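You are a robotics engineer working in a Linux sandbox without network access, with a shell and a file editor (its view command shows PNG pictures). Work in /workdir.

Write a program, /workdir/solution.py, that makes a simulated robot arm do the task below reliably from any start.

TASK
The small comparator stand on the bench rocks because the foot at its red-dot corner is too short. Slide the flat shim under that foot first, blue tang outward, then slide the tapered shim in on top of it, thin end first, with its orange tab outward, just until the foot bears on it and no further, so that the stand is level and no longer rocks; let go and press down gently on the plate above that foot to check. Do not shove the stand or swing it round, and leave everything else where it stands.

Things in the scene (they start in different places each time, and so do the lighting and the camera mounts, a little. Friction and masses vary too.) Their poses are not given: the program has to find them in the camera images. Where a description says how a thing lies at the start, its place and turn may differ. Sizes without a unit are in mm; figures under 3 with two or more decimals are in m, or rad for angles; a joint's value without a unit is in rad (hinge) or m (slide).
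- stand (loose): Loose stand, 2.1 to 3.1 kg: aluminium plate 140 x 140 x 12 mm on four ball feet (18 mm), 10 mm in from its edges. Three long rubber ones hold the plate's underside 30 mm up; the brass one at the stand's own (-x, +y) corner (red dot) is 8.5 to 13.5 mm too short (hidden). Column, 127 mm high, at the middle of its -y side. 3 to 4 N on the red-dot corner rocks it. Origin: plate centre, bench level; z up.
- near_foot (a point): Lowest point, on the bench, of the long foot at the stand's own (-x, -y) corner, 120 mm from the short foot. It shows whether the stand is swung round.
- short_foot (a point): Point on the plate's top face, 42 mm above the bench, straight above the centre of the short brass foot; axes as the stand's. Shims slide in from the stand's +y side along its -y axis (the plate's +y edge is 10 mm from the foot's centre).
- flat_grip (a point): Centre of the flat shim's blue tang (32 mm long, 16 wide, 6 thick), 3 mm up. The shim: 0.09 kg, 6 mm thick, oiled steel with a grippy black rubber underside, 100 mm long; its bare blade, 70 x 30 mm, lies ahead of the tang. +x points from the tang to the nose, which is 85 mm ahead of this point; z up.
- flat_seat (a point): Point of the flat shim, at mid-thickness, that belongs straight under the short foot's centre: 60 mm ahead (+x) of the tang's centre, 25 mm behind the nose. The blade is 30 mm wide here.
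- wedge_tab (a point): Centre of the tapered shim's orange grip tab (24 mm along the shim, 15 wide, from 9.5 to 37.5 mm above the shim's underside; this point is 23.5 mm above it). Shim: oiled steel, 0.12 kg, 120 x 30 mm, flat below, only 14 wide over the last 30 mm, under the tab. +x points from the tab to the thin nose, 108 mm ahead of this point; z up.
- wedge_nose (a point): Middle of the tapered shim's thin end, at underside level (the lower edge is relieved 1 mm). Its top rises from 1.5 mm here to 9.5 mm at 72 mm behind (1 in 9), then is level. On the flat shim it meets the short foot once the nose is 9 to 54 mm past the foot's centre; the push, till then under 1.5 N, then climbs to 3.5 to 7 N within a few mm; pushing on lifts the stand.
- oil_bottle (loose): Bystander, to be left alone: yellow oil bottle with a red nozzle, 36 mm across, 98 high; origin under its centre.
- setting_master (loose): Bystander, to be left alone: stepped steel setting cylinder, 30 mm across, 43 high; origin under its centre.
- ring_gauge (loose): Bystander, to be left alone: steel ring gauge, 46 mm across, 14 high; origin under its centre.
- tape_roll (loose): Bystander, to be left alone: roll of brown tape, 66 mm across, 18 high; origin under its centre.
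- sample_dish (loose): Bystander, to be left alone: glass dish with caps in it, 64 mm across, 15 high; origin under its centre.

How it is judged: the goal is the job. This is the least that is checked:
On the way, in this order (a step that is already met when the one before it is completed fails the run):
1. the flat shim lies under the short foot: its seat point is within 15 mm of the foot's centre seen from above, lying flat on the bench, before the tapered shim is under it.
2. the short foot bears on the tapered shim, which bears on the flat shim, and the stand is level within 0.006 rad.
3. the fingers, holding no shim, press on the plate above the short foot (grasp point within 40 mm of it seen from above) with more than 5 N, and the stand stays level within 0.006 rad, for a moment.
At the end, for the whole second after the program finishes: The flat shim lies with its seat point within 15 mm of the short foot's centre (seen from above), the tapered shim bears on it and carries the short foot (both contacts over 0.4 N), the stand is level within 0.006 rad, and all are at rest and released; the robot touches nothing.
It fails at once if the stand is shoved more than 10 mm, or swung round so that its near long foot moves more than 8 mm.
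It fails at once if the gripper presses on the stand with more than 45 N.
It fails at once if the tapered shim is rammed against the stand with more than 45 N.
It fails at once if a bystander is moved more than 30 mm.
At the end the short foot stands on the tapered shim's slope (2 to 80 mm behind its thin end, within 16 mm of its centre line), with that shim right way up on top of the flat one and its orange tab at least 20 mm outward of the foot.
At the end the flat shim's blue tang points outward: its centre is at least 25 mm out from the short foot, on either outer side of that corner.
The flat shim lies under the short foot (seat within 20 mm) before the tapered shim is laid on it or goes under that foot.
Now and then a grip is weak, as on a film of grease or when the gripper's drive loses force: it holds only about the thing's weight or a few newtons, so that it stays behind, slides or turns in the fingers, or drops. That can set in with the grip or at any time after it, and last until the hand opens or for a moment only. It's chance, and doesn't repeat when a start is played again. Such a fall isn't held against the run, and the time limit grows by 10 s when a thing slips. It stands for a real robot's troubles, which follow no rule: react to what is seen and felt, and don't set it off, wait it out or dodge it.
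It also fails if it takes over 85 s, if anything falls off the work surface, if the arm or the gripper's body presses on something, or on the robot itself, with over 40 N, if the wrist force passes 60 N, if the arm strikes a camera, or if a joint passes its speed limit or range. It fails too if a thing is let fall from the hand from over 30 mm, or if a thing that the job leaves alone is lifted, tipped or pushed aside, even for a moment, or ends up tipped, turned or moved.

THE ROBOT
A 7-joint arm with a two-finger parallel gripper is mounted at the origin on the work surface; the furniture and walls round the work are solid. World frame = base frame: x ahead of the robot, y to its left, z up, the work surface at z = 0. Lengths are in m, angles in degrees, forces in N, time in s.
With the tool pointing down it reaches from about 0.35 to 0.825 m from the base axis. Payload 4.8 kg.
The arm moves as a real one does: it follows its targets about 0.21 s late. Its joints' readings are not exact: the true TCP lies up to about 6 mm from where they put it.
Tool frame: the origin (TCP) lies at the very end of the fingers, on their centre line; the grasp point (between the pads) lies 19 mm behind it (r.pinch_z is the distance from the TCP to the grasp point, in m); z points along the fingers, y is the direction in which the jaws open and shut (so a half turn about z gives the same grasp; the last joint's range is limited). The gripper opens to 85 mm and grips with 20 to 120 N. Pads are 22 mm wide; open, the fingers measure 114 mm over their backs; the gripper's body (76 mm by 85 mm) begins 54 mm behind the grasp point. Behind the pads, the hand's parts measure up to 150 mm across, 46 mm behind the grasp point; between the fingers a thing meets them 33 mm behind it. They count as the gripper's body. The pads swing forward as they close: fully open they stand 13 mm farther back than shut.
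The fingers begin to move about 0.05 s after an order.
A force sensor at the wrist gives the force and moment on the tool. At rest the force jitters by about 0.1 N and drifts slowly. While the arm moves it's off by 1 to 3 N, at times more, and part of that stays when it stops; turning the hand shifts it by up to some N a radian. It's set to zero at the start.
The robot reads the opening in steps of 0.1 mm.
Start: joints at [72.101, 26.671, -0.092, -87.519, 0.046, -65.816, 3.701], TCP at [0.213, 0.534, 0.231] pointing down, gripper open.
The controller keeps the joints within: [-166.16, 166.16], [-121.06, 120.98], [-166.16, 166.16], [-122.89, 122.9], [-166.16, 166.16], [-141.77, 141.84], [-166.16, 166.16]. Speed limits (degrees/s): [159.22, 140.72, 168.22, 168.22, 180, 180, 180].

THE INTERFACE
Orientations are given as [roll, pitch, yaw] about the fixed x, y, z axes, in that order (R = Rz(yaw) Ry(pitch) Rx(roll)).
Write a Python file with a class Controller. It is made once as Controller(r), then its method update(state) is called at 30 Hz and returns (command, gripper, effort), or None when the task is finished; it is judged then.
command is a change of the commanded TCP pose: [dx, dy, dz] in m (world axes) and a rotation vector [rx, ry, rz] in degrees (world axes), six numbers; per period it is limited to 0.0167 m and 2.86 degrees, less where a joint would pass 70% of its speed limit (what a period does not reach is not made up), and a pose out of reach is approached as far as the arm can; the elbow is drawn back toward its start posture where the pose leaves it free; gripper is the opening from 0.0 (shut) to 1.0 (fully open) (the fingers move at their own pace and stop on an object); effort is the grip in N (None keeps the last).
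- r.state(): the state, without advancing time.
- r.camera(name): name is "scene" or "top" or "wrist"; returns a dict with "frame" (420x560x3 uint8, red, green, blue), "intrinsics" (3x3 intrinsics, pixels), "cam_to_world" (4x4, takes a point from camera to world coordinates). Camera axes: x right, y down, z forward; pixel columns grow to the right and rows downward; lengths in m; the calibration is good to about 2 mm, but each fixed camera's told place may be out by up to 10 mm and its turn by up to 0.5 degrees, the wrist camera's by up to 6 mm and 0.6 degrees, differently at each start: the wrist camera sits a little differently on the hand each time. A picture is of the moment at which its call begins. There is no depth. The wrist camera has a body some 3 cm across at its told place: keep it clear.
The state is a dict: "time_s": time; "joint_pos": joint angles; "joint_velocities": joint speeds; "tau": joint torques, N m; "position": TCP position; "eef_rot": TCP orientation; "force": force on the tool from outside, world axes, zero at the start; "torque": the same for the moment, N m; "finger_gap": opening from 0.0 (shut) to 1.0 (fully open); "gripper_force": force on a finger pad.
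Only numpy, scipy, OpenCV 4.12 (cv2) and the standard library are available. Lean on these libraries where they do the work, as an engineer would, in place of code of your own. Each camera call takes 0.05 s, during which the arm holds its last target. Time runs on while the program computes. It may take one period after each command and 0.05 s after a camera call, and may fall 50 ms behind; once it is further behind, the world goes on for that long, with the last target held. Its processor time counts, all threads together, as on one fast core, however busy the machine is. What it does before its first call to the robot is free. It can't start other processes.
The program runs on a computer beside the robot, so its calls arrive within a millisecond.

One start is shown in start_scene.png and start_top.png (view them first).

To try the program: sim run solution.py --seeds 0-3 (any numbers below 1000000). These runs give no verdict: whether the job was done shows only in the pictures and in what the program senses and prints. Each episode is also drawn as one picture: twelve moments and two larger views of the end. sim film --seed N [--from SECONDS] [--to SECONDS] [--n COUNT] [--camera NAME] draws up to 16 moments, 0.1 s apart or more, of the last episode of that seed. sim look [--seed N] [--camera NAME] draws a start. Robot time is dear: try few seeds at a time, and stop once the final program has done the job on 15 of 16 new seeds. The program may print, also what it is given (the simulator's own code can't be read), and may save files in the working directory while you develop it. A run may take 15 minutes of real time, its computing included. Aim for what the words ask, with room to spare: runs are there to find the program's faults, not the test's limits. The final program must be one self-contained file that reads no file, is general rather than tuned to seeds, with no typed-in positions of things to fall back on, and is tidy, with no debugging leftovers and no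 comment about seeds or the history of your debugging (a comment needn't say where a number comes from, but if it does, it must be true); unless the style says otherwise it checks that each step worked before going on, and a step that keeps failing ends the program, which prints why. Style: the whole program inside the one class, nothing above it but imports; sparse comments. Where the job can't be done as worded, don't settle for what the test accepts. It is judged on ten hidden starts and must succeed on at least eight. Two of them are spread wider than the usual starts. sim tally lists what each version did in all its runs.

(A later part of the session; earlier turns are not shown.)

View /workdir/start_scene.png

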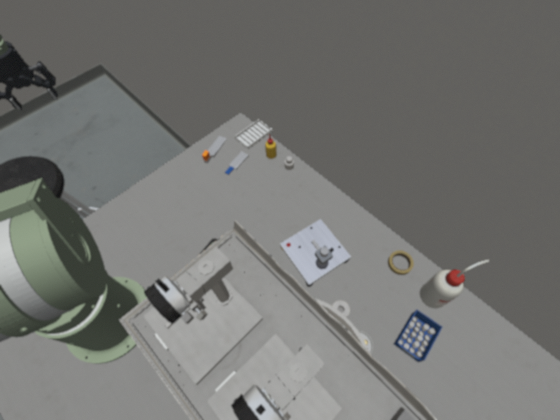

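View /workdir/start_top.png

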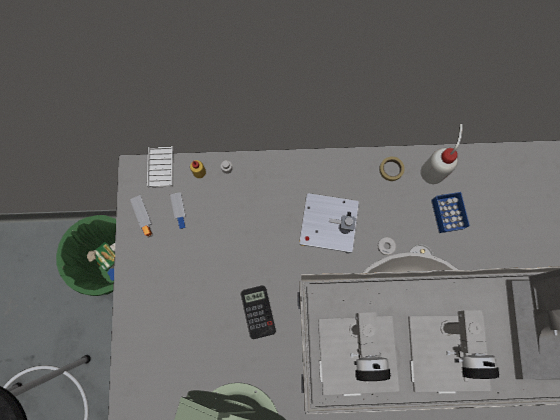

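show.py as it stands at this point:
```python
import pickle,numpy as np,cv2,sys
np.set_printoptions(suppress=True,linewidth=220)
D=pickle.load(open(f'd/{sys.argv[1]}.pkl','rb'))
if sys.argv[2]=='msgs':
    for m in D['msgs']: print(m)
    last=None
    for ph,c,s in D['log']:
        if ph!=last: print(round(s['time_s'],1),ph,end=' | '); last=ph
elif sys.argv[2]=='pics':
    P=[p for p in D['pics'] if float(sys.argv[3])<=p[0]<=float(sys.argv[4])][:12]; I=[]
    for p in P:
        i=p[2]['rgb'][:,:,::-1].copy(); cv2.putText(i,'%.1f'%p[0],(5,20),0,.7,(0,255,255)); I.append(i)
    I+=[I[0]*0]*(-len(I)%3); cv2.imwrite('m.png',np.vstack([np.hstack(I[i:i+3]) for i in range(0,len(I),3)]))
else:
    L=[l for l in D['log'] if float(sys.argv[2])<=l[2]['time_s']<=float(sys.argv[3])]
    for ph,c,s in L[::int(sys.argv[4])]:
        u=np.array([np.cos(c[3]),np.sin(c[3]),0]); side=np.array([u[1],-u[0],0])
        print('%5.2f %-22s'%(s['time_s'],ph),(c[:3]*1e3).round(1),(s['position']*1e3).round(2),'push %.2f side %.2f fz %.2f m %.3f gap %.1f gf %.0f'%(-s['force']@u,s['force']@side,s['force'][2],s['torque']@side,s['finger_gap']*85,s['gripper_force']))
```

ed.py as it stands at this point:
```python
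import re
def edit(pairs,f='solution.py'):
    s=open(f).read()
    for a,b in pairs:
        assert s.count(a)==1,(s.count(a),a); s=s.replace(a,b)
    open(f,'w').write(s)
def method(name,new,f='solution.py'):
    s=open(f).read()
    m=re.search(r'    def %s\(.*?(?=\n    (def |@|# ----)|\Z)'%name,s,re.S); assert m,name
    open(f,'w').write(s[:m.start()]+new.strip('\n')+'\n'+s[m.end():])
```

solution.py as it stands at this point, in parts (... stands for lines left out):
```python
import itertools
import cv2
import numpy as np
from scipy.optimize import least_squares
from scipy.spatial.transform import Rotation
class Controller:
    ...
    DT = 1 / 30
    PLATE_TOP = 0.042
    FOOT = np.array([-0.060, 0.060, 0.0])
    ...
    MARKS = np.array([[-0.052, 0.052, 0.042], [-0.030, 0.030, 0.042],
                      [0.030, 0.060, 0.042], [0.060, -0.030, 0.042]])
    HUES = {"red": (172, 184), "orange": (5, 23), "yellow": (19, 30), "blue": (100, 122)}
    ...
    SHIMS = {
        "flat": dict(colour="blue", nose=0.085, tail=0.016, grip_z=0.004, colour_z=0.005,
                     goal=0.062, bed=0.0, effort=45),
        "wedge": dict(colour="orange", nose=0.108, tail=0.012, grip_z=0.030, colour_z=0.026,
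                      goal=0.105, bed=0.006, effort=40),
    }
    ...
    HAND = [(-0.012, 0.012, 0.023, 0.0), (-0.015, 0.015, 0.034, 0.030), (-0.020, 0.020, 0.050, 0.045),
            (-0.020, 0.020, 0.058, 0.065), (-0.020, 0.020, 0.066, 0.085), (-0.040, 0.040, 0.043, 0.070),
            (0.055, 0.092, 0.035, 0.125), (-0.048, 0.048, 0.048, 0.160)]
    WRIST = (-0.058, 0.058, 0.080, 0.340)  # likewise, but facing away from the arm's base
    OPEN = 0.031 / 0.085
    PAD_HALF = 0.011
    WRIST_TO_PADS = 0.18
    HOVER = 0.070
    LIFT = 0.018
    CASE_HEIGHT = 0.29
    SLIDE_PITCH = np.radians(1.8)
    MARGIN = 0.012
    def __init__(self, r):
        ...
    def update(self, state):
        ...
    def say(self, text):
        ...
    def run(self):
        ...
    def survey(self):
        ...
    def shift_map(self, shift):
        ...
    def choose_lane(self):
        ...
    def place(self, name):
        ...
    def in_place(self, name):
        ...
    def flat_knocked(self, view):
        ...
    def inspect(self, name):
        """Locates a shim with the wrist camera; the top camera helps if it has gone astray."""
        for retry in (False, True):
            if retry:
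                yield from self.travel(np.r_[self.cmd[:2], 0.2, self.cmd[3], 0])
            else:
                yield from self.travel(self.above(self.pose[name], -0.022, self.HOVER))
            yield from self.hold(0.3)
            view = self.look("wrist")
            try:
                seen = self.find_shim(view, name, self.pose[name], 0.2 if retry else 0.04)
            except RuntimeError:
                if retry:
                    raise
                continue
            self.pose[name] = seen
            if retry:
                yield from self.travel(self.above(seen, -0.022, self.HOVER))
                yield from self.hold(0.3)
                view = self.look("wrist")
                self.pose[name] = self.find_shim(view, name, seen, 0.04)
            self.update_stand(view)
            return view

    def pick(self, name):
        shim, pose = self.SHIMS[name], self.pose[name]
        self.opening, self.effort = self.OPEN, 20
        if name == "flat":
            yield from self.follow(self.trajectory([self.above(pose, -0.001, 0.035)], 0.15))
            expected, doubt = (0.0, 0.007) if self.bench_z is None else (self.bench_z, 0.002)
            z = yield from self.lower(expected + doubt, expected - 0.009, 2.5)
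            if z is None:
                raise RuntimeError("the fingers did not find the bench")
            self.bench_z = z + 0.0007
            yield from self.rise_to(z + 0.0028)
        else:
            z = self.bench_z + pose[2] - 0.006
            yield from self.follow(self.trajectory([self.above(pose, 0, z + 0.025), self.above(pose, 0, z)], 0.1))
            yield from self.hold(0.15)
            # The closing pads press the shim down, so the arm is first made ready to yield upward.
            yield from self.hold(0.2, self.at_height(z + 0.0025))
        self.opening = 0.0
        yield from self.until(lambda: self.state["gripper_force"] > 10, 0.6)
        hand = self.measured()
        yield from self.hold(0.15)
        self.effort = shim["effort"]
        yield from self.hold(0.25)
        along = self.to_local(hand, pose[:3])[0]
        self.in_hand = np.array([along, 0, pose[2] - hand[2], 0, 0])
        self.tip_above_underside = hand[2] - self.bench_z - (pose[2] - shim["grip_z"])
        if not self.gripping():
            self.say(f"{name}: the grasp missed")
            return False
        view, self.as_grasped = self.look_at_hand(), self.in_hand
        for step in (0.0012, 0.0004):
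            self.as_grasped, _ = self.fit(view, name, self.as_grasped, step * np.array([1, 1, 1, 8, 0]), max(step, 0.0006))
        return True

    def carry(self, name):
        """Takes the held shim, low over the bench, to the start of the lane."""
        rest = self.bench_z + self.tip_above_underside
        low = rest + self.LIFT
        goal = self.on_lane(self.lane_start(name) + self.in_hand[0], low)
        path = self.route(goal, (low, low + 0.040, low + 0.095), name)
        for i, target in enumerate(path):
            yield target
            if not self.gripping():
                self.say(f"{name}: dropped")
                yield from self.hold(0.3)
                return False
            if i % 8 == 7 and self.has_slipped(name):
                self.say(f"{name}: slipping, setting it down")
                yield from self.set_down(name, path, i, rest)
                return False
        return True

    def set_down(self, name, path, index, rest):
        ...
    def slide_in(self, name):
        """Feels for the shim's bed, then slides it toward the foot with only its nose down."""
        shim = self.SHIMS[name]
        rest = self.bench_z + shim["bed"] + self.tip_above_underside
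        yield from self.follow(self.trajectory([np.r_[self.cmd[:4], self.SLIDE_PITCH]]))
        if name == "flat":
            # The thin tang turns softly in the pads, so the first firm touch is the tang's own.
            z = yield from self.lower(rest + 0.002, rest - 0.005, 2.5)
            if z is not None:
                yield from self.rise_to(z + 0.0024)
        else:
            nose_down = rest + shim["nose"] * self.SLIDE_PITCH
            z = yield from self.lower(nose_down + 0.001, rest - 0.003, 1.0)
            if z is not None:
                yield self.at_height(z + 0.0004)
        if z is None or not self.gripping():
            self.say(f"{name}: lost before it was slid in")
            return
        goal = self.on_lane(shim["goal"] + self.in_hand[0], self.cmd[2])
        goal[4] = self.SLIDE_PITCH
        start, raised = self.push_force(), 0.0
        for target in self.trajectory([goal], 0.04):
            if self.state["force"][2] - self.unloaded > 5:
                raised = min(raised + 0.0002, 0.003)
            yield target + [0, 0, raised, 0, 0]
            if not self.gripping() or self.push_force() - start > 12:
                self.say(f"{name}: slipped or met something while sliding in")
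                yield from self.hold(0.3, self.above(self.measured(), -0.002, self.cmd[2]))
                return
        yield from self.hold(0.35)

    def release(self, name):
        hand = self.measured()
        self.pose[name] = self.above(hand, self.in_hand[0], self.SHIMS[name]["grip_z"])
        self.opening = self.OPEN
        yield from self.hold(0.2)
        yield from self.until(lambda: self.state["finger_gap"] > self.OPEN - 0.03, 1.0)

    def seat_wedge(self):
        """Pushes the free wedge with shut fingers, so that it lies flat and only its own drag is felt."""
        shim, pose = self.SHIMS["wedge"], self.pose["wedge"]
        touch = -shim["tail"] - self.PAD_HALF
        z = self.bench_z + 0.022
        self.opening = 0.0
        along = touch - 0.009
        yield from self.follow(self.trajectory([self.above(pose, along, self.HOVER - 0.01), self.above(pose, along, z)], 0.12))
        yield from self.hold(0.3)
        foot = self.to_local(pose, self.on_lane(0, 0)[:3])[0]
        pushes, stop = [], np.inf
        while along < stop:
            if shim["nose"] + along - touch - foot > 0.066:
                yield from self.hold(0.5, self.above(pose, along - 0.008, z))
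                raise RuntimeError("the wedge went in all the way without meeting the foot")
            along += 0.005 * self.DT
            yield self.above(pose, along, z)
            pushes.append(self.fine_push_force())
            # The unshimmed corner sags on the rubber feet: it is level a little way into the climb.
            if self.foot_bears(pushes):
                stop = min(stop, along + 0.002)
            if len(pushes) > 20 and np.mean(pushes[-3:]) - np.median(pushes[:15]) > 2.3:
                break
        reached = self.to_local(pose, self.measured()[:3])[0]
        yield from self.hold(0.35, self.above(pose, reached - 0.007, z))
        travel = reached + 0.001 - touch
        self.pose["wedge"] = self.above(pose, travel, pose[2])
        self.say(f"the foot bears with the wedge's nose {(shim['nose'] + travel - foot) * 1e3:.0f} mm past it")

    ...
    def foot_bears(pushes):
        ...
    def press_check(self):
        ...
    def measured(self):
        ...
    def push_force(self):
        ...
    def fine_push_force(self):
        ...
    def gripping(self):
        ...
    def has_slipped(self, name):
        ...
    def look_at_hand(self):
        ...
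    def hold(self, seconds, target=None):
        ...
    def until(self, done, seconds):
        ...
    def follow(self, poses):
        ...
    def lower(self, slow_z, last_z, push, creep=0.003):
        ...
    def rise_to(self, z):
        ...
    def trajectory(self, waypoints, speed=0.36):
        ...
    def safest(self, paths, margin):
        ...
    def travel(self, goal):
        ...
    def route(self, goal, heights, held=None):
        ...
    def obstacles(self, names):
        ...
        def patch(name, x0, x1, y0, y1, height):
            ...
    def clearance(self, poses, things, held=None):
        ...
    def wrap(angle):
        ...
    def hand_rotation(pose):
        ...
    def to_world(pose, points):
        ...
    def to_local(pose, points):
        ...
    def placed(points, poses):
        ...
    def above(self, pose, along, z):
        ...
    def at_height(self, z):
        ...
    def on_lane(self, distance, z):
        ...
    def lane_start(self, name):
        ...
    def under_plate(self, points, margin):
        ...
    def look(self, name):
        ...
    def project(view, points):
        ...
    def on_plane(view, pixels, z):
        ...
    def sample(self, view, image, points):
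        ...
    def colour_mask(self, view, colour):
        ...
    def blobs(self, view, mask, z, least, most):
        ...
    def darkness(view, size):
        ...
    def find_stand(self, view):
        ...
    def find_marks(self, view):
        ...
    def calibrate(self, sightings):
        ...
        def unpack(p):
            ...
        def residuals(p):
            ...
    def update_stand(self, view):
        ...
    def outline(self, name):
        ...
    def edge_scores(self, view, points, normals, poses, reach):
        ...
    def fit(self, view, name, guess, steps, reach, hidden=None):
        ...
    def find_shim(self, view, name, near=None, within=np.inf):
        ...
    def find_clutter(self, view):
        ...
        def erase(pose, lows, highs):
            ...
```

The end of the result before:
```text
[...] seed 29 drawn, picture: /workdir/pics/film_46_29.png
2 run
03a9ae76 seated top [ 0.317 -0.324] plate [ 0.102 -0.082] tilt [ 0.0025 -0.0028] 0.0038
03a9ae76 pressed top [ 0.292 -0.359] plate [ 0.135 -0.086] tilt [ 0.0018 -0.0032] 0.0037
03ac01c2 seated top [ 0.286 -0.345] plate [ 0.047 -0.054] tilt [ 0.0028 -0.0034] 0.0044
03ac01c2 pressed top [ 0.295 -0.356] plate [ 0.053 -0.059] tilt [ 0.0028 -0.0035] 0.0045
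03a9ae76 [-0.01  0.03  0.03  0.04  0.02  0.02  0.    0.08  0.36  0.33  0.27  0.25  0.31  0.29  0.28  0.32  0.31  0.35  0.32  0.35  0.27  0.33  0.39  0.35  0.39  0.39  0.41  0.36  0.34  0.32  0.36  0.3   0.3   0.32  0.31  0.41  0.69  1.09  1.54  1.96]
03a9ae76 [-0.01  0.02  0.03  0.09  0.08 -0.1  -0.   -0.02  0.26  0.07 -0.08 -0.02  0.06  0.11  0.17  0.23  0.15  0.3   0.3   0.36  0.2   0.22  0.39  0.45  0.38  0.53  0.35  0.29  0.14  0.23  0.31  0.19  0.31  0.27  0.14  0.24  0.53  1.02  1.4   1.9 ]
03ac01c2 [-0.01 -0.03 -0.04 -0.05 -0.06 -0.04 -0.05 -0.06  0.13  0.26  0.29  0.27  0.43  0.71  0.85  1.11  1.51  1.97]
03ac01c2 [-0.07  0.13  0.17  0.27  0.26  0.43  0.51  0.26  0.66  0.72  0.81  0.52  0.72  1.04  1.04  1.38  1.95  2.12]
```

```bash
cd /workdir; cat > peaks.py <<'E'
import pickle,numpy as np,sys
for id in sys.argv[1:]:
    D=pickle.load(open(f'd/{id}.pkl','rb')); out={}; L=D['log']; k=0; last=None
    for i,(p,c,s) in enumerate(L):
        if p!=last: k+=1; last=p; t0=s['time_s']; f0=s['force']
        f=np.linalg.norm(s['force']-f0*[1,1,0])
        if f>14 and f>out.get((k,p),(0,))[0]: out[(k,p)]=(round(f),round(s['time_s'],2))
    print(id,{k[1]+str(k[0]):v for k,v in out.items()})
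E
python3 peaks.py 03ac01c2 03a9ae76; python3 show.py 03a9ae76 msgs | tail -1; echo;  python3 show.py 03ac01c2 msgs | tail -1; echo; python3 show.py 03ac01c2 25.3 27.3 2;  python3 show.py 03a9ae76 pics 20 27
```

View /workdir/m.png

```text
03ac01c2 {'place/pick7': (43, 12.72), 'place/carry8': (49, 12.83), 'place/slide_in9': (18, 17.33)}
03a9ae76 {}
0.1  | 0.1 survey/safest | 3.3 survey/hold | 3.6 survey/safest | 5.2 survey/hold | 5.6 place/inspect | 7.7 place/pick | 12.7 place/carry | 14.4 place/release | 14.7 place/inspect | 16.1 place/pick | 20.9 place/carry | 21.7 place/release | 21.9 place/inspect | 23.4 place/pick | 28.1 place/carry | 31.9 place/slide_in | 37.5 place/release | 37.8 place/inspect | 41.3 place/pick | 43.3 place/carry | 45.7 place/slide_in | 49.5 place/release | 49.8 place/inspect | 51.1 observe/follow | 52.5 observe/hold | 53.5 inspect/travel | 54.5 inspect/hold | 54.8 seat_wedge/follow | 55.8 seat_wedge/hold | 56.1 seat_wedge | 64.3 seat_wedge/hold | 64.6 observe/follow | 66.2 observe/hold | 67.1 press_check/safest | 68.2 press_check/hold | 68.4 press_check/lower | 71.9 press_check | 72.5 press_check/hold | 72.7 press_check/follow | 73.3 press_check/hold | 73.7 observe/follow | 74.7 observe/hold | 75.6 follow | 76.7 lower | 79.7 hold | 80.0 follow | 81.3 lower | 83.5 hold | 83.8 follow | 84.8 lower | 87.9 hold | 88.2 follow | 89.8 lower | 93.6 hold | 
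0.1  | 0.1 survey/safest | 3.4 survey/hold | 3.8 survey/safest | 5.3 survey/hold | 5.7 place/inspect | 7.3 place/pick | 12.8 place/carry | 14.7 place/slide_in | 20.0 place/release | 20.2 place/inspect | 23.9 place/pick | 25.9 place/carry | 28.5 place/slide_in | 32.2 place/release | 32.4 place/inspect | 33.7 observe/follow | 35.2 observe/hold | 36.1 inspect/travel | 37.1 inspect/hold | 37.5 seat_wedge/follow | 38.5 seat_wedge/hold | 38.8 seat_wedge | 42.5 seat_wedge/hold | 42.8 observe/follow | 44.4 observe/hold | 45.4 press_check/safest | 46.5 press_check/hold | 46.6 press_check/lower | 49.7 press_check | 50.4 press_check/hold | 50.5 press_check/follow | 51.1 press_check/hold | 51.5 observe/follow | 52.5 observe/hold | 53.5 follow | 54.5 lower | 57.1 hold | 57.4 follow | 58.7 lower | 60.8 hold | 61.1 follow | 62.1 lower | 64.9 hold | 65.2 follow | 66.8 lower | 70.1 hold | 
25.30 place/pick             [397.2 233.   29.7] [397.37 233.17  28.84] push -0.55 side 5.56 fz -0.17 m 0.002 gap 29.7 gf 0
25.37 place/pick             [397.2 233.   29.7] [397.64 233.45  29.17] push -0.69 side 5.55 fz -0.18 m -0.002 gap 20.2 gf 0
25.43 place/pick             [397.2 233.   29.7] [397.88 233.64  29.47] push -0.56 side 5.61 fz -1.30 m -0.040 gap 14.1 gf 23
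25.50 place/pick             [397.2 233.   29.7] [398.09 233.81  29.76] push -0.63 side 5.93 fz -1.36 m -0.046 gap 14.1 gf 23
25.57 place/pick             [397.2 233.   29.7] [398.3  233.98  30.04] push -0.56 side 5.65 fz -1.21 m -0.054 gap 14.1 gf 23
25.63 place/pick             [397.2 233.   29.7] [398.56 234.15  30.33] push -0.42 side 5.51 fz -1.40 m -0.047 gap 13.5 gf 45
25.70 place/pick             [397.2 233.   29.7] [398.42 234.05  30.63] push -0.59 side 5.63 fz -1.22 m -0.049 gap 13.5 gf 45
25.77 place/pick             [397.2 233.   29.7] [398.29 233.96  30.91] push -0.69 side 5.64 fz -1.15 m -0.044 gap 13.5 gf 45
25.83 place/pick             [397.2 233.   29.7] [398.31 233.98  31.19] push -0.44 side 5.60 fz -0.98 m -0.045 gap 13.5 gf 45
25.95 place/carry            [397.2 233.   30.4] [398.38 234.03  31.63] push -0.53 side 5.64 fz -1.04 m -0.035 gap 13.5 gf 45
26.02 place/carry            [397.2 233.   32.5] [398.32 234.01  31.85] push -0.64 side 5.70 fz -0.84 m -0.038 gap 13.5 gf 45
26.08 place/carry            [397.2 233.   35.5] [397.96 233.79  32.09] push -0.92 side 5.61 fz -0.71 m -0.037 gap 13.5 gf 45
26.15 place/carry            [397.2 233.   39. ] [397.29 233.28  32.41] push -0.71 side 5.63 fz -1.20 m -0.038 gap 13.5 gf 45
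26.27 place/carry            [397.2 233.   42.5] [396.01 232.23  33.59] push -0.60 side 5.76 fz -1.00 m -0.033 gap 13.5 gf 45
26.33 place/carry            [397.2 232.9  45.3] [395.78 232.06  35.35] push -0.40 side 5.62 fz -1.58 m -0.035 gap 13.5 gf 45
26.40 place/carry            [397.5 232.   47.1] [395.93 232.22  38.15] push -0.59 side 5.28 fz -1.21 m -0.048 gap 13.5 gf 45
26.47 place/carry            [398.3 229.6  47.5] [396.61 232.58  41.64] push -0.71 side 5.17 fz -1.15 m -0.057 gap 13.5 gf 45
26.58 place/carry            [399.5 226.   47.5] [398.57 232.32  47.07] push -0.75 side 5.59 fz -1.23 m -0.045 gap 13.5 gf 45
26.65 place/carry            [401.1 221.   47.5] [399.44 231.17  48.68] push -1.06 side 5.85 fz -1.21 m -0.041 gap 13.5 gf 45
26.72 place/carry            [403.1 214.8  47.5] [399.95 229.13  49.27] push -0.95 side 5.35 fz -1.07 m -0.059 gap 13.5 gf 45
26.78 place/carry            [405.5 207.5  47.5] [400.8  226.29  49.91] push -0.85 side 5.76 fz -1.02 m -0.059 gap 13.5 gf 45
26.90 place/carry            [408.3 199.1  47.5] [403.49 218.67  50.74] push -1.69 side 5.35 fz -1.07 m -0.061 gap 13.5 gf 45
26.97 place/carry            [411.3 189.7  47.5] [405.21 213.12  50.42] push -1.82 side 5.68 fz -1.20 m -0.066 gap 13.5 gf 45
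27.03 place/carry            [414.6 179.6  47.5] [406.97 206.57  49.75] push -1.60 side 5.60 fz -1.38 m -0.094 gap 13.5 gf 45
27.10 place/carry            [418.2 168.8  47.5] [409.19 198.76  49.23] push -2.70 side 5.77 fz -1.58 m -0.084 gap 13.5 gf 45
27.22 place/carry            [421.9 157.5  47.5] [414.11 183.31  48.92] push -3.29 side 6.04 fz -1.26 m -0.056 gap 13.5 gf 45
27.28 place/carry            [425.7 145.7  47.5] [416.73 175.26  48.87] push -3.62 side 6.17 fz -0.95 m -0.068 gap 13.5 gf 45
```

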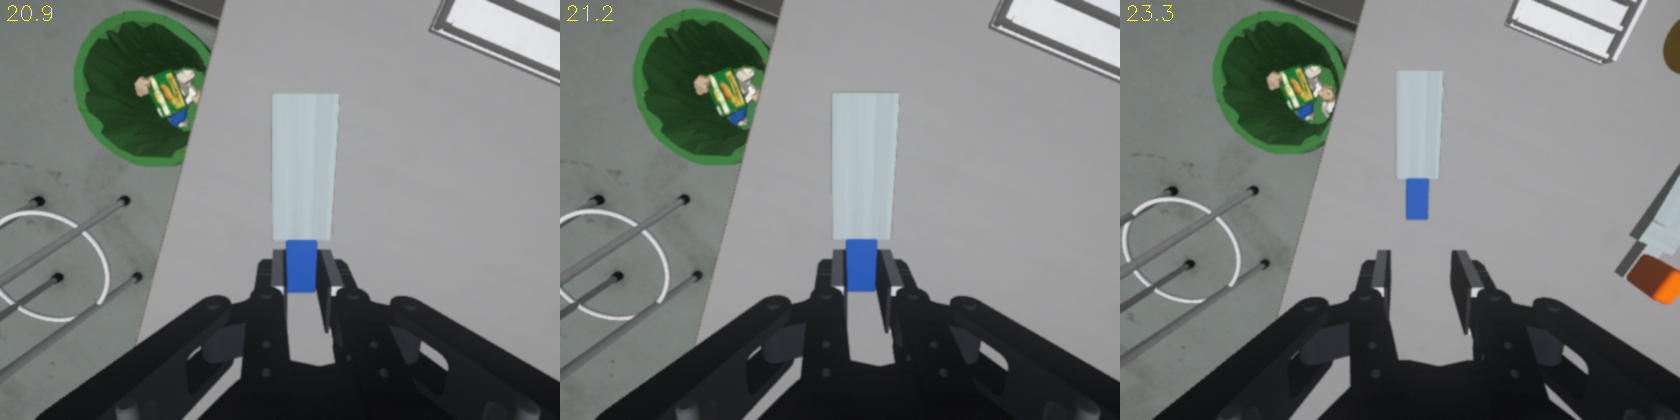

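```bash
cd /workdir; python3 show.py 03ac01c2 11.2 13.2 2; python3 show.py 03a9ae76 11.2 13.0 3;python3 show.py 03a9ae76 19.6 21.6 3
```

```text
11.22 place/pick             [487.9  96.5   1.2] [488.23  96.94   2.73] push -3.08 side 7.21 fz 0.25 m -0.017 gap 31.0 gf 0
11.28 place/pick             [487.9  96.5   1. ] [488.25  96.95   2.57] push -2.70 side 7.29 fz 1.89 m -0.073 gap 31.0 gf 1
11.35 place/pick             [487.9  96.5   7.8] [488.28  96.96   2.47] push -1.18 side 7.13 fz 11.73 m -0.394 gap 31.0 gf 6
11.42 place/pick             [487.9  96.5   7.9] [488.38  96.94   2.62] push -2.33 side 7.59 fz 0.19 m -0.106 gap 31.0 gf 0
11.48 place/pick             [487.9  96.5   5. ] [489.1   96.92   3.69] push -3.20 side 7.49 fz 0.06 m -0.015 gap 31.0 gf 0
11.55 place/pick             [487.9  96.5   5. ] [490.16  97.05   5.27] push -2.80 side 7.19 fz 0.02 m -0.017 gap 31.0 gf 0
11.62 place/pick             [487.9  96.5   5. ] [490.2   97.2    6.46] push -2.90 side 7.17 fz 0.21 m -0.028 gap 31.0 gf 0
11.68 place/pick             [487.9  96.5   5. ] [490.02  97.36   6.87] push -2.71 side 7.08 fz 0.08 m -0.026 gap 31.0 gf 0
11.75 place/pick             [487.9  96.5   5. ] [489.63  97.35   6.74] push -2.66 side 7.05 fz 0.05 m -0.020 gap 31.0 gf 0
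11.82 place/pick             [487.9  96.5   5. ] [489.29  97.25   6.59] push -2.45 side 7.10 fz -0.17 m -0.017 gap 31.0 gf 0
11.88 place/pick             [487.9  96.5   4.9] [489.04  97.12   6.47] push -2.47 side 7.12 fz -0.20 m -0.022 gap 31.0 gf 0
11.95 place/pick             [487.9  96.5   4.6] [488.89  97.04   6.37] push -2.70 side 7.01 fz -0.19 m -0.024 gap 31.0 gf 0
12.02 place/pick             [487.9  96.5   4.3] [488.77  97.03   6.25] push -2.76 side 6.91 fz -0.25 m -0.028 gap 31.0 gf 0
12.08 place/pick             [487.9  96.5   4.1] [488.63  97.04   6.13] push -2.63 side 6.85 fz -0.19 m -0.023 gap 31.0 gf 0
12.15 place/pick             [487.9  96.5   3.9] [488.47  97.05   6.  ] push -2.70 side 6.84 fz -0.18 m -0.025 gap 31.0 gf 0
12.22 place/pick             [487.9  96.5   3.9] [488.31  97.05   5.87] push -2.79 side 6.95 fz -0.28 m -0.024 gap 25.1 gf 0
12.28 place/pick             [487.9  96.5   3.9] [488.17  97.03   5.75] push -2.24 side 6.96 fz 4.67 m -0.058 gap 15.4 gf 9
12.35 place/pick             [487.9  96.5   3.9] [488.2   97.02   5.72] push -0.11 side 6.81 fz 12.61 m -0.537 gap 14.8 gf 23
12.42 place/pick             [487.9  96.5   3.9] [488.2   97.02   5.67] push 0.62 side 7.09 fz 16.79 m -0.681 gap 14.8 gf 24
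12.48 place/pick             [487.9  96.5   3.9] [488.22  97.01   5.65] push 2.88 side 7.00 fz 28.59 m -1.135 gap 13.7 gf 45
12.55 place/pick             [487.9  96.5   3.9] [488.24  97.01   5.61] push 3.78 side 7.41 fz 31.76 m -1.307 gap 13.7 gf 46
12.62 place/pick             [487.9  96.5   3.9] [488.23  97.     5.56] push 4.19 side 7.09 fz 36.07 m -1.396 gap 13.7 gf 46
12.68 place/pick             [487.9  96.5   3.9] [488.24  97.     5.52] push 4.82 side 7.12 fz 40.04 m -1.530 gap 13.7 gf 47
12.80 place/carry            [487.9  96.5   4.1] [488.24  97.     5.44] push 6.01 side 6.79 fz 46.99 m -1.752 gap 13.7 gf 48
12.87 place/carry            [487.9  96.5   5.6] [488.25  96.99   5.41] push 4.82 side 8.33 fz 40.06 m -1.487 gap 13.7 gf 47
12.93 place/carry            [487.9  96.5   8.4] [488.32  96.9    5.33] push -0.68 side 3.83 fz 25.29 m -0.398 gap 13.7 gf 47
13.00 place/carry            [487.9  96.5  12. ] [488.35  96.92   5.4 ] push 0.51 side 5.81 fz 18.29 m -0.645 gap 13.7 gf 46
13.12 place/carry            [487.9  96.5  15.8] [487.27  96.64   7.07] push -2.64 side 7.13 fz -1.05 m -0.066 gap 13.7 gf 44
13.18 place/carry            [487.9  96.5  19.4] [486.95  96.66   9.2 ] push -2.62 side 7.16 fz -1.45 m -0.057 gap 13.7 gf 44
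11.22 place/pick             [512.6 286.6   2.3] [512.77 287.02   3.53] push 3.41 side -1.94 fz 0.18 m -0.149 gap 31.0 gf 0
11.32 place/pick             [512.6 286.6   2. ] [512.8  287.04   3.31] push 3.37 side -1.96 fz 0.15 m -0.142 gap 31.0 gf 0
11.42 place/pick             [512.6 286.6   8.5] [512.83 287.06   3.13] push 4.62 side -1.98 fz 6.65 m -0.383 gap 31.0 gf 3
11.52 place/pick             [512.6 286.6   8.7] [512.88 287.09   3.08] push 7.58 side -1.34 fz 12.27 m -0.970 gap 31.0 gf 6
11.62 place/pick             [512.6 286.6   8.9] [513.31 287.29   3.63] push 3.57 side -2.05 fz -0.42 m -0.145 gap 31.0 gf 0
11.72 place/pick             [512.6 286.6   5.7] [513.38 287.29   5.12] push 3.64 side -1.70 fz -0.06 m -0.157 gap 31.0 gf 0
11.82 place/pick             [512.6 286.6   5.7] [513.62 287.49   6.17] push 3.18 side -1.83 fz -0.10 m -0.132 gap 31.0 gf 0
11.92 place/pick             [512.6 286.6   5.7] [512.97 287.1    6.16] push 3.41 side -1.94 fz -0.15 m -0.141 gap 31.0 gf 0
12.02 place/pick             [512.6 286.6   5.7] [512.72 286.96   6.  ] push 3.52 side -1.92 fz 0.05 m -0.148 gap 31.0 gf 0
12.12 place/pick             [512.6 286.6   5.7] [512.76 286.99   5.93] push 3.59 side -1.85 fz -0.27 m -0.149 gap 25.1 gf 0
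12.22 place/pick             [512.6 286.6   5.7] [512.8  287.02   5.95] push 4.30 side -2.05 fz 5.28 m -0.312 gap 14.8 gf 23
12.32 place/pick             [512.6 286.6   5.7] [513.03 287.22   6.29] push 3.80 side -1.94 fz -0.67 m -0.187 gap 14.8 gf 22
12.42 place/pick             [512.6 286.6   5.7] [513.1  287.27   6.55] push 3.48 side -2.00 fz -0.71 m -0.141 gap 13.7 gf 46
12.52 place/pick             [512.6 286.6   5.7] [512.56 286.89   6.39] push 3.30 side -1.77 fz -0.33 m -0.127 gap 13.7 gf 46
12.62 place/pick             [512.6 286.6   5.7] [512.48 286.84   6.32] push 3.88 side -1.93 fz -0.49 m -0.184 gap 14.1 gf 37
12.77 place/carry            [512.6 286.6   7.3] [512.59 286.92   6.29] push 3.60 side -1.64 fz -0.53 m -0.174 gap 14.3 gf 35
12.87 place/carry            [512.6 286.6  11.6] [512.81 287.02   6.7 ] push 3.34 side -2.19 fz -0.87 m -0.121 gap 14.3 gf 35
19.62 place/pick             [508.5 247.3   1.7] [508.68 247.64   2.95] push 3.18 side -2.28 fz 6.58 m -0.273 gap 31.0 gf 3
19.72 place/pick             [508.5 247.3   8.4] [508.72 247.67   2.98] push 6.03 side -1.51 fz 4.08 m -0.834 gap 31.0 gf 2
19.82 place/pick             [508.5 247.3   8.6] [509.03 247.85   3.23] push 1.93 side -1.84 fz 0.01 m -0.090 gap 31.0 gf 0
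19.92 place/pick             [508.5 247.3   5.5] [508.3  247.47   3.98] push 2.02 side -1.65 fz 0.23 m -0.087 gap 31.0 gf 0
20.02 place/pick             [508.5 247.3   5.5] [508.58 247.6    5.  ] push 1.56 side -2.00 fz -0.02 m -0.068 gap 31.0 gf 0
20.12 place/pick             [508.5 247.3   5.5] [508.74 247.68   5.58] push 1.75 side -1.70 fz -0.05 m -0.077 gap 31.0 gf 0
20.22 place/pick             [508.5 247.3   5.5] [508.76 247.7    5.81] push 1.64 side -1.70 fz 0.09 m -0.085 gap 31.0 gf 0
20.32 place/pick             [508.5 247.3   5.5] [508.78 247.71   5.97] push 1.72 side -1.76 fz 0.03 m -0.078 gap 29.7 gf 0
20.42 place/pick             [508.5 247.3   5.5] [508.82 247.73   6.14] push 2.11 side -2.54 fz 3.89 m -0.122 gap 15.4 gf 9
20.52 place/pick             [508.5 247.3   5.5] [508.87 247.79   6.3 ] push 1.88 side -1.62 fz -0.40 m -0.112 gap 14.8 gf 22
20.62 place/pick             [508.5 247.3   5.5] [508.9  247.81   6.41] push 1.97 side -1.73 fz -0.46 m -0.106 gap 13.6 gf 46
20.72 place/pick             [508.5 247.3   5.5] [509.02 247.86   6.55] push 1.94 side -1.68 fz -0.21 m -0.107 gap 15.4 gf 10
20.82 place/pick             [508.5 247.3   5.5] [509.17 247.94   6.71] push 2.09 side -1.72 fz -0.34 m -0.117 gap 15.7 gf 5
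20.97 place/carry            [508.5 247.3   6.2] [509.   247.83   6.91] push 2.03 side -1.47 fz -0.22 m -0.119 gap 15.7 gf 4
21.07 place/carry            [508.5 247.3   9.8] [508.98 247.82   7.02] push 1.58 side -1.71 fz -0.22 m -0.020 gap 15.7 gf 5
21.17 place/carry            [508.5 247.3  15.1] [507.97 247.25   7.31] push 1.93 side -2.00 fz -0.44 m -0.054 gap 15.7 gf 5
21.32 place/carry            [508.5 247.3  20.3] [507.55 246.98  11.22] push 2.36 side -1.38 fz -0.18 m -0.099 gap 8.5 gf 0
21.42 place/carry            [508.5 247.2  21.7] [508.19 247.34  16.09] push 2.72 side -1.41 fz -0.46 m -0.100 gap 0.0 gf 0
21.52 place/carry            [508.5 247.2  21.7] [509.29 247.97  20.85] push 2.49 side -1.21 fz 0.03 m -0.082 gap 0.0 gf 0
```

```bash
cd /workdir; python3 - <<'E'
from ed import *
edit([('''            yield from self.hold(0.15)
            # The closing pads press the shim down, so the arm is first made ready to yield upward.
            yield from self.hold(0.2, self.at_height(z + 0.0025))
        self.opening = 0.0
''','''            yield from self.hold(0.3)
        # The closing pads press the shim down, so the arm is made ready to yield upward.
        self.opening = 0.0
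        yield self.at_height(self.measured()[2] + 0.002)
'''),
("stop = min(stop, along + 0.002)","stop = min(stop, along + 0.0024)"),("pushes[:15]) > 2.3","pushes[:15]) > 2.4"),
('''        if not self.gripping():
            self.say(f"{name}: the grasp''','''        if not self.holding(name):
            self.say(f"{name}: the grasp'''),
('''            if not self.gripping():
                self.say(f"{name}: dropped''','''            if not self.holding(name):
                self.say(f"{name}: dropped'''),
("z is None or not self.gripping()","z is None or not self.holding(name)"),
("if not self.gripping() or self.push","if not self.holding(name) or self.push"),
('''        hand = self.measured()
        self.pose[name] = self.above(hand, self.in_hand[0], self.SHIMS[name]["grip_z"])
''','''        self.holding(name)
'''),
])
method('gripping','''
    def holding(self, name):
        """Whether the shim is between the pads; while it is, its pose follows the hand."""
        held = 0.008 < self.state["finger_gap"] * 0.085 < 0.020
        if held:
            self.pose[name] = self.above(self.measured(), self.in_hand[0], self.SHIMS[name]["grip_z"])
        return held
''')
E
cat > dev.sh <<'E'
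cat solution.py devtail.py > dev.py; sim run dev.py --seeds $1 | tee o.txt; python3 peaks.py $(awk '/ id /{print $2}' o.txt)
E
sh dev.sh 12,109,123,26,62,78
```

```text
seed 12: ran (48.83 s)
  peaks (forces smoothed over 0.04 s; joint_speed as a share of its limit): {'wrist_N': 15.25, 'joint_speed': 0.39}
  printed:
    id 03a74ce8
    fix [ 1.6 -0.3  7.5] [4, 4] stand [ 0.62  -0.119  0.    -0.132  0.   ]
      5.5 s  way in: 90 degrees off the stand's +y side
      7.6 s  flat: foot -78.0 mm ahead of the grip, -147.2 mm off the centre line
     23.4 s  flat: foot 61.9 mm ahead of the grip, -0.8 mm off the centre line
     33.9 s  wedge: foot 104.9 mm ahead of the grip, 0.7 mm off the centre line
     40.7 s  the foot bears with the wedge's nose 20 mm past it
     46.3 s  pressed with 9.4 N: the plate gave 0.15 mm
     47.5 s  done: the stand is firm
seed 109: ran (68.88 s, 0.1 s of it while the program computed)
  peaks (forces smoothed over 0.04 s; joint_speed as a share of its limit): {'wrist_N': 13.42, 'joint_speed': 0.4}
  printed:
    id 03a62aef
    fix [-5.3  0.4  4.6] [4, 4] stand [ 0.53  -0.139  0.    -0.383  0.   ]
      5.7 s  way in: 0 degrees off the stand's +y side
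     13.3 s  flat: slipping, setting it down
     21.6 s  flat: slipping, setting it down
     39.2 s  flat: foot 62.8 mm ahead of the grip, -1.2 mm off the centre line
     51.3 s  wedge: foot 106.4 mm ahead of the grip, 0.2 mm off the centre line
     60.9 s  the foot bears with the wedge's nose 32 mm past it
     66.3 s  pressed with 9.8 N: the plate gave 0.18 mm
     67.5 s  done: the stand is firm
seed 123: ran (58.13 s, 0.05 s of it while the program computed)
  peaks (forces smoothed over 0.04 s; joint_speed as a share of its limit): {'wrist_N': 13.77, 'joint_speed': 0.39}
  printed:
    id 03a7adb9
    fix [ 1.8 -1.5  6.1] [4, 4] stand [ 0.587 -0.325  0.    -0.463  0.   ]
      6.4 s  way in: 0 degrees off the stand's +y side
     24.2 s  flat: foot 61.4 mm ahead of the grip, 0.0 mm off the centre line
     30.9 s  wedge: slipping, setting it down
     44.1 s  wedge: foot 106.8 mm ahead of the grip, 0.2 mm off the centre line
     50.1 s  the foot bears with the wedge's nose 13 mm past it
     55.6 s  pressed with 8.9 N: the plate gave 0.18 mm
     56.8 s  done: the stand is firm
seed 26: ran (58.13 s)
  peaks (forces smoothed over 0.04 s; joint_speed as a share of its limit): {'wrist_N': 17.19, 'joint_speed': 0.37}
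  printed:
    id 03b1fae4
    fix [ 1.7 -5.6  2.8] [4, 4] stand [ 0.478 -0.183  0.     0.21   0.   ]
      5.6 s  way in: -22 degrees off the stand's +y side
     25.5 s  flat: foot 62.3 mm ahead of the grip, -1.3 mm off the centre line
     38.9 s  wedge: foot 105.9 mm ahead of the grip, 0.4 mm off the centre line
     50.2 s  the foot bears with the wedge's nose 41 mm past it
     55.6 s  pressed with 13.9 N: the plate gave 0.16 mm
     56.8 s  done: the stand is firm
seed 62: ran (50.55 s)
  peaks (forces smoothed over 0.04 s; joint_speed as a share of its limit): {'wrist_N': 28.43, 'joint_speed': 0.4}
  printed:
    id 03b18bb0
    fix [ 1.4 -4.2  4. ] [4, 4] stand [ 0.501 -0.055  0.    -0.099  0.   ]
      5.2 s  way in: 45 degrees off the stand's +y side
     21.8 s  flat: foot 60.9 mm ahead of the grip, -0.1 mm off the centre line
     31.8 s  wedge: foot 105.9 mm ahead of the grip, -0.1 mm off the centre line
     42.5 s  the foot bears with the wedge's nose 38 mm past it
     48.0 s  pressed with 9.6 N: the plate gave 0.20 mm
     49.2 s  done: the stand is firm
seed 78: ran (48.95 s)
  peaks (forces smoothed over 0.04 s; joint_speed as a share of its limit): {'wrist_N': 11.03, 'joint_speed': 0.38}
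  printed:
    id 03a71038
    fix [-2.8 -4.8  1.8] [4, 4] stand [ 0.573 -0.052  0.     0.185  0.   ]
      5.3 s  way in: 0 degrees off the stand's +y side
     22.6 s  flat: foot 61.7 mm ahead of the grip, 0.5 mm off the centre line
     33.6 s  wedge: foot 106.1 mm ahead of the grip, 0.4 mm off the centre line
     41.1 s  the foot bears with the wedge's nose 22 mm past it
     46.5 s  pressed with 9.6 N: the plate gave 0.15 mm
     47.6 s  done: the stand is firm
seed 12 drawn, picture: /workdir/pics/film_52_12.png
seed 26 drawn, picture: /workdir/pics/film_52_26.png
seed 62 drawn, picture: /workdir/pics/film_52_62.png
seed 78 drawn, picture: /workdir/pics/film_52_78.png
seed 109 drawn, picture: /workdir/pics/film_52_109.png
seed 123 drawn, picture: /workdir/pics/film_52_123.png
6 run
03a74ce8 {'place/slide_in9': (16, 19.13)}
03a62aef {}
03a7adb9 {'place/slide_in9': (18, 20.0)}
03b1fae4 {'place/pick7': (16, 11.98), 'place/slide_in9': (19, 20.82), 'press_check24': (14, 55.63), 'press_check/hold25': (14, 55.73)}
03b18bb0 {'place/pick7': (29, 10.75)}
03a71038 {}
```

View /workdir/pics/film_52_12.png

```bash
cd /workdir; python3 show.py 03a62aef msgs | tail -1; echo; python3 show.py 03a62aef 41.5 46.5 4; python3 show.py 03b18bb0 10.2 11.2 2; sim film --seed 109 --from 41 --to 47 --n 12 --camera wrist
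```

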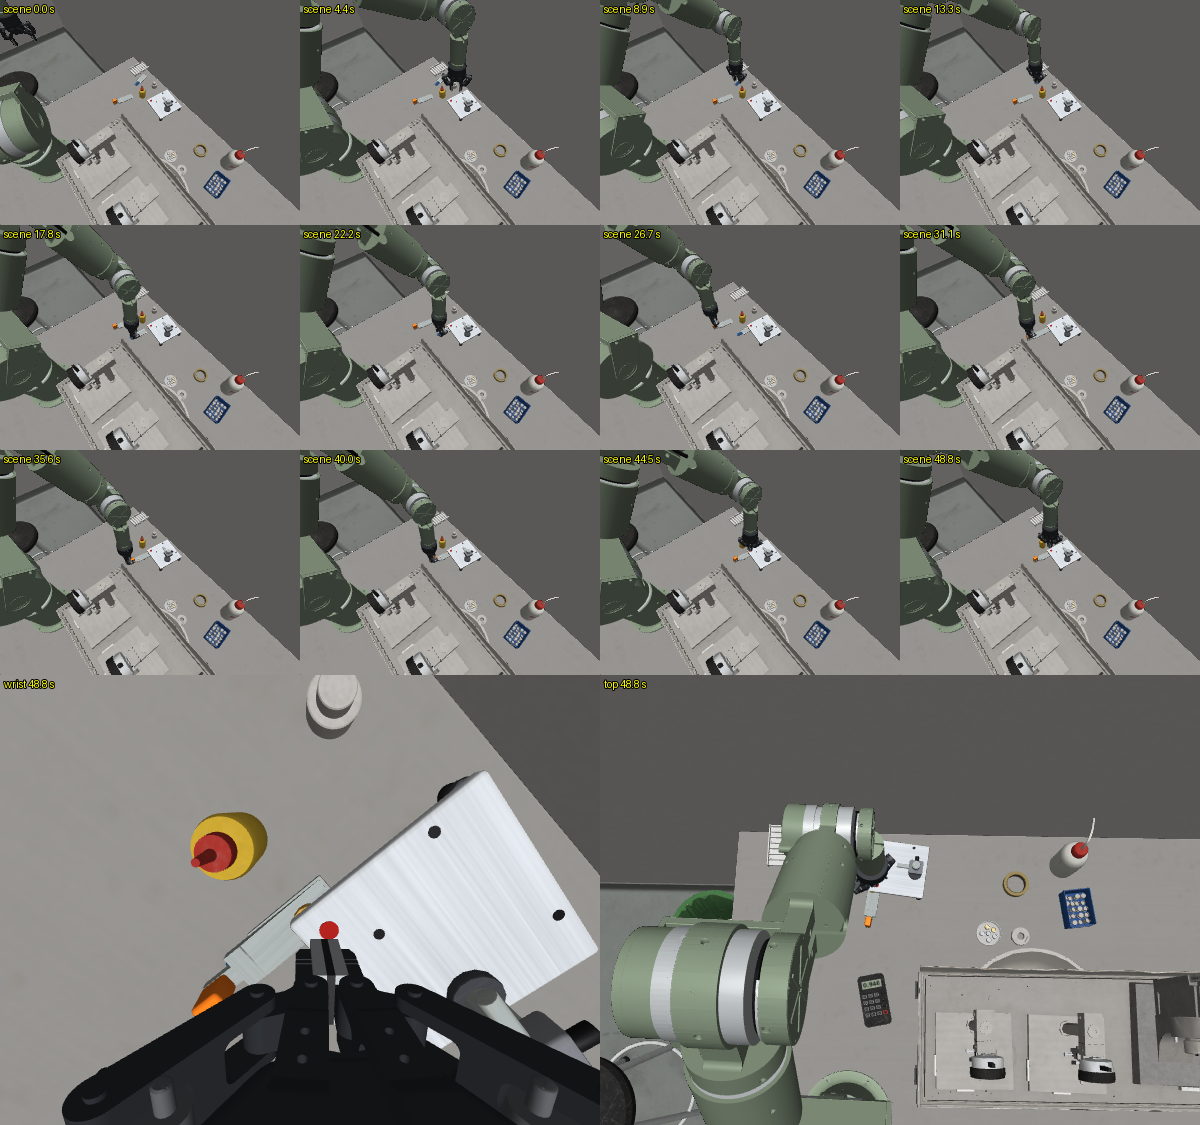

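```text
0.1  | 0.2 survey/safest | 3.5 survey/hold | 3.8 survey/safest | 5.4 survey/hold | 5.8 place/inspect | 7.6 place/pick | 12.7 place/carry | 14.6 place/release | 14.8 place/inspect | 16.3 place/pick | 21.1 place/carry | 22.9 place/release | 23.1 place/inspect | 24.5 place/pick | 29.3 place/carry | 32.5 place/slide_in | 37.6 place/release | 37.9 place/inspect | 41.6 place/pick | 43.6 place/carry | 46.0 place/slide_in | 49.8 place/release | 50.0 place/inspect | 51.4 seat_wedge/follow | 52.4 seat_wedge/hold | 52.7 seat_wedge | 60.6 seat_wedge/hold | 61.0 press_check/safest | 62.4 press_check/hold | 62.6 press_check/lower | 65.7 press_check | 66.4 press_check/hold | 66.6 press_check/follow | 67.2 press_check/hold | 
41.50 place/inspect          [552.1 111.2  70. ] [554.05 110.28  73.63] push -1.18 side -2.04 fz 0.15 m 0.018 gap 31.0 gf 0
41.68 place/pick             [554.9 110.6  67.9] [553.07 111.07  71.26] push -0.64 side -1.71 fz -0.02 m 0.003 gap 31.0 gf 0
41.82 place/pick             [562.  109.1  62.7] [554.37 111.24  69.5 ] push -0.78 side -2.00 fz 0.12 m -0.015 gap 31.0 gf 0
41.95 place/pick             [570.  107.4  56.7] [560.16 110.08  66.4 ] push -0.98 side -1.69 fz 0.25 m 0.010 gap 31.0 gf 0
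42.08 place/pick             [575.1 106.3  51.7] [567.   108.53  60.13] push -1.08 side -1.66 fz 0.37 m 0.013 gap 31.0 gf 0
42.22 place/pick             [575.7 106.2  44.7] [571.3  106.93  53.04] push -1.67 side -2.22 fz 0.09 m 0.037 gap 31.0 gf 0
42.35 place/pick             [575.7 106.2  35.7] [572.48 105.9   46.88] push -1.08 side -2.25 fz 0.45 m 0.026 gap 31.0 gf 0
42.48 place/pick             [575.7 106.2  28.9] [574.59 106.33  40.58] push -1.56 side -2.37 fz -0.05 m 0.019 gap 31.0 gf 0
42.62 place/pick             [575.7 106.2  27.4] [575.05 106.54  33.56] push -1.45 side -2.04 fz 0.03 m 0.022 gap 31.0 gf 0
42.75 place/pick             [575.7 106.2  27.4] [574.7  106.49  28.79] push -1.19 side -2.34 fz 0.04 m 0.010 gap 31.0 gf 0
42.88 place/pick             [575.7 106.2  27.4] [575.31 106.54  28.07] push -1.32 side -2.17 fz 0.13 m 0.005 gap 31.0 gf 0
43.02 place/pick             [575.7 106.2  30.1] [576.14 106.69  28.96] push -1.16 side -2.10 fz 0.39 m 0.014 gap 20.2 gf 0
43.15 place/pick             [575.7 106.2  30.1] [576.84 106.97  29.8 ] push -1.00 side -1.92 fz -1.26 m -0.033 gap 14.3 gf 23
43.28 place/pick             [575.7 106.2  30.1] [577.39 107.12  30.58] push -1.09 side -1.79 fz -1.23 m -0.041 gap 13.6 gf 45
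43.42 place/pick             [575.7 106.2  30.1] [577.2  106.98  31.35] push -0.85 side -1.75 fz -1.05 m -0.043 gap 13.6 gf 45
43.60 place/carry            [575.7 106.2  30.8] [576.92 106.83  31.79] push -1.07 side -1.84 fz -1.14 m -0.036 gap 13.6 gf 45
43.73 place/carry            [575.7 106.2  35.8] [576.   106.68  31.46] push -0.93 side -1.80 fz -1.57 m -0.035 gap 13.6 gf 45
43.92 place/carry            [575.7 106.2  42.7] [574.02 106.2   32.77] push -1.14 side -2.03 fz -1.44 m -0.031 gap 13.6 gf 45
44.05 place/carry            [574.9 105.8  47. ] [573.76 106.19  36.96] push -0.93 side -1.60 fz -1.38 m -0.040 gap 13.6 gf 45
44.23 place/carry            [570.1 103.4  47.4] [575.13 106.02  46.57] push -0.93 side -1.65 fz -1.20 m -0.038 gap 13.6 gf 45
44.37 place/carry            [561.9  99.2  47.4] [573.96 104.94  49.92] push -0.85 side -2.13 fz -1.21 m -0.031 gap 13.6 gf 45
44.55 place/carry            [551.9  94.3  47.4] [567.62 100.91  51.6 ] push -0.86 side -3.33 fz -1.09 m -0.018 gap 13.6 gf 45
44.68 place/carry            [542.1  89.3  47.4] [560.11  97.71  51.23] push -0.40 side -3.05 fz -1.13 m -0.036 gap 13.6 gf 45
44.87 place/carry            [534.5  85.4  47.4] [548.36  91.73  51.3 ] push 0.39 side -3.06 fz -1.14 m -0.039 gap 13.6 gf 45
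45.00 place/carry            [531.6  81.5  47.4] [542.25  88.91  51.45] push 0.35 side -3.04 fz -1.55 m -0.041 gap 13.6 gf 45
45.18 place/carry            [533.4  77.6  47.4] [538.12  84.37  53.79] push -0.17 side -2.87 fz -1.25 m -0.025 gap 13.6 gf 45
45.32 place/carry            [536.4  72.7  47.4] [536.02  80.88  54.15] push 0.25 side -2.25 fz -1.68 m -0.050 gap 13.6 gf 45
45.50 place/carry            [539.5  67.7  47.4] [538.26  74.56  53.24] push 0.58 side -2.71 fz -1.21 m -0.031 gap 13.6 gf 45
45.63 place/carry            [542.2  63.5  47.4] [540.46  70.84  52.43] push 1.02 side -2.71 fz -1.28 m -0.046 gap 13.6 gf 45
45.82 place/carry            [543.8  60.8  47.4] [543.72  65.39  52.26] push 0.73 side -3.95 fz -1.70 m -0.023 gap 13.6 gf 45
45.95 place/slide_in         [544.2  60.2  47.4] [545.13  63.07  51.93] push 0.73 side -3.59 fz -1.52 m -0.019 gap 13.6 gf 45
46.08 place/slide_in         [544.2  60.2  47.4] [545.65  62.67  51.83] push 0.84 side -3.23 fz -1.09 m -0.051 gap 13.6 gf 45
46.22 place/slide_in         [544.2  60.2  47.1] [546.87  62.65  49.98] push 1.07 side -3.31 fz -1.18 m -0.049 gap 13.6 gf 45
46.35 place/slide_in         [544.2  60.2  44.8] [546.16  62.24  47.8 ] push 0.81 side -3.57 fz -1.93 m -0.009 gap 13.6 gf 45
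46.48 place/slide_in         [544.2  60.2  42.9] [544.72  62.14  46.96] push 0.78 side -3.27 fz -1.28 m -0.018 gap 13.6 gf 45
10.22 place/pick             [504.7 169.6   2.5] [504.87 170.01   3.79] push -1.60 side -2.32 fz 0.11 m 0.021 gap 31.0 gf 0
10.28 place/pick             [504.7 169.6   2.3] [504.91 170.03   3.66] push -1.54 side -2.34 fz 0.29 m 0.022 gap 31.0 gf 0
10.35 place/pick             [504.7 169.6   2.1] [504.95 170.05   3.54] push -1.53 side -2.40 fz 0.21 m 0.022 gap 31.0 gf 0
10.42 place/pick             [504.7 169.6   1.9] [505.   170.07   3.42] push -1.60 side -2.61 fz 0.11 m 0.018 gap 31.0 gf 0
10.48 place/pick             [504.7 169.6   1.7] [505.04 170.09   3.29] push -1.63 side -2.66 fz 0.33 m 0.017 gap 31.0 gf 0
10.55 place/pick             [504.7 169.6   1.5] [504.99 170.07   2.99] push -1.49 side -2.61 fz 0.01 m 0.023 gap 31.0 gf 0
10.62 place/pick             [504.7 169.6   1.3] [504.95 170.04   2.67] push -0.04 side -3.55 fz 13.79 m -0.260 gap 31.0 gf 7
10.68 place/pick             [504.7 169.6   8. ] [504.98 170.02   2.6 ] push 3.62 side -5.03 fz 27.16 m -1.013 gap 31.0 gf 13
10.75 place/pick             [504.7 169.6   8.2] [505.   170.01   2.6 ] push 5.80 side -5.93 fz 28.02 m -1.401 gap 31.0 gf 14
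10.82 place/pick             [504.7 169.6   8.3] [505.02 170.02   2.66] push 6.73 side -4.62 fz 16.15 m -1.546 gap 31.0 gf 8
10.88 place/pick             [504.7 169.6   8.4] [505.35 170.1    3.  ] push -1.30 side -2.35 fz -0.03 m 0.006 gap 31.0 gf 0
10.95 place/pick             [504.7 169.6   5.2] [504.92 169.91   3.52] push -1.61 side -2.25 fz 0.02 m 0.018 gap 31.0 gf 0
11.02 place/pick             [504.7 169.6   5.2] [504.73 169.78   4.27] push -1.41 side -2.61 fz 0.40 m 0.013 gap 31.0 gf 0
11.08 place/pick             [504.7 169.6   5.2] [505.2  169.91   4.9 ] push -1.60 side -2.67 fz 0.31 m 0.022 gap 31.0 gf 0
11.15 place/pick             [504.7 169.6   5.2] [505.13 169.88   5.18] push -1.55 side -2.34 fz 0.32 m 0.013 gap 31.0 gf 0
picture: /workdir/pics/part_1_109.png
```

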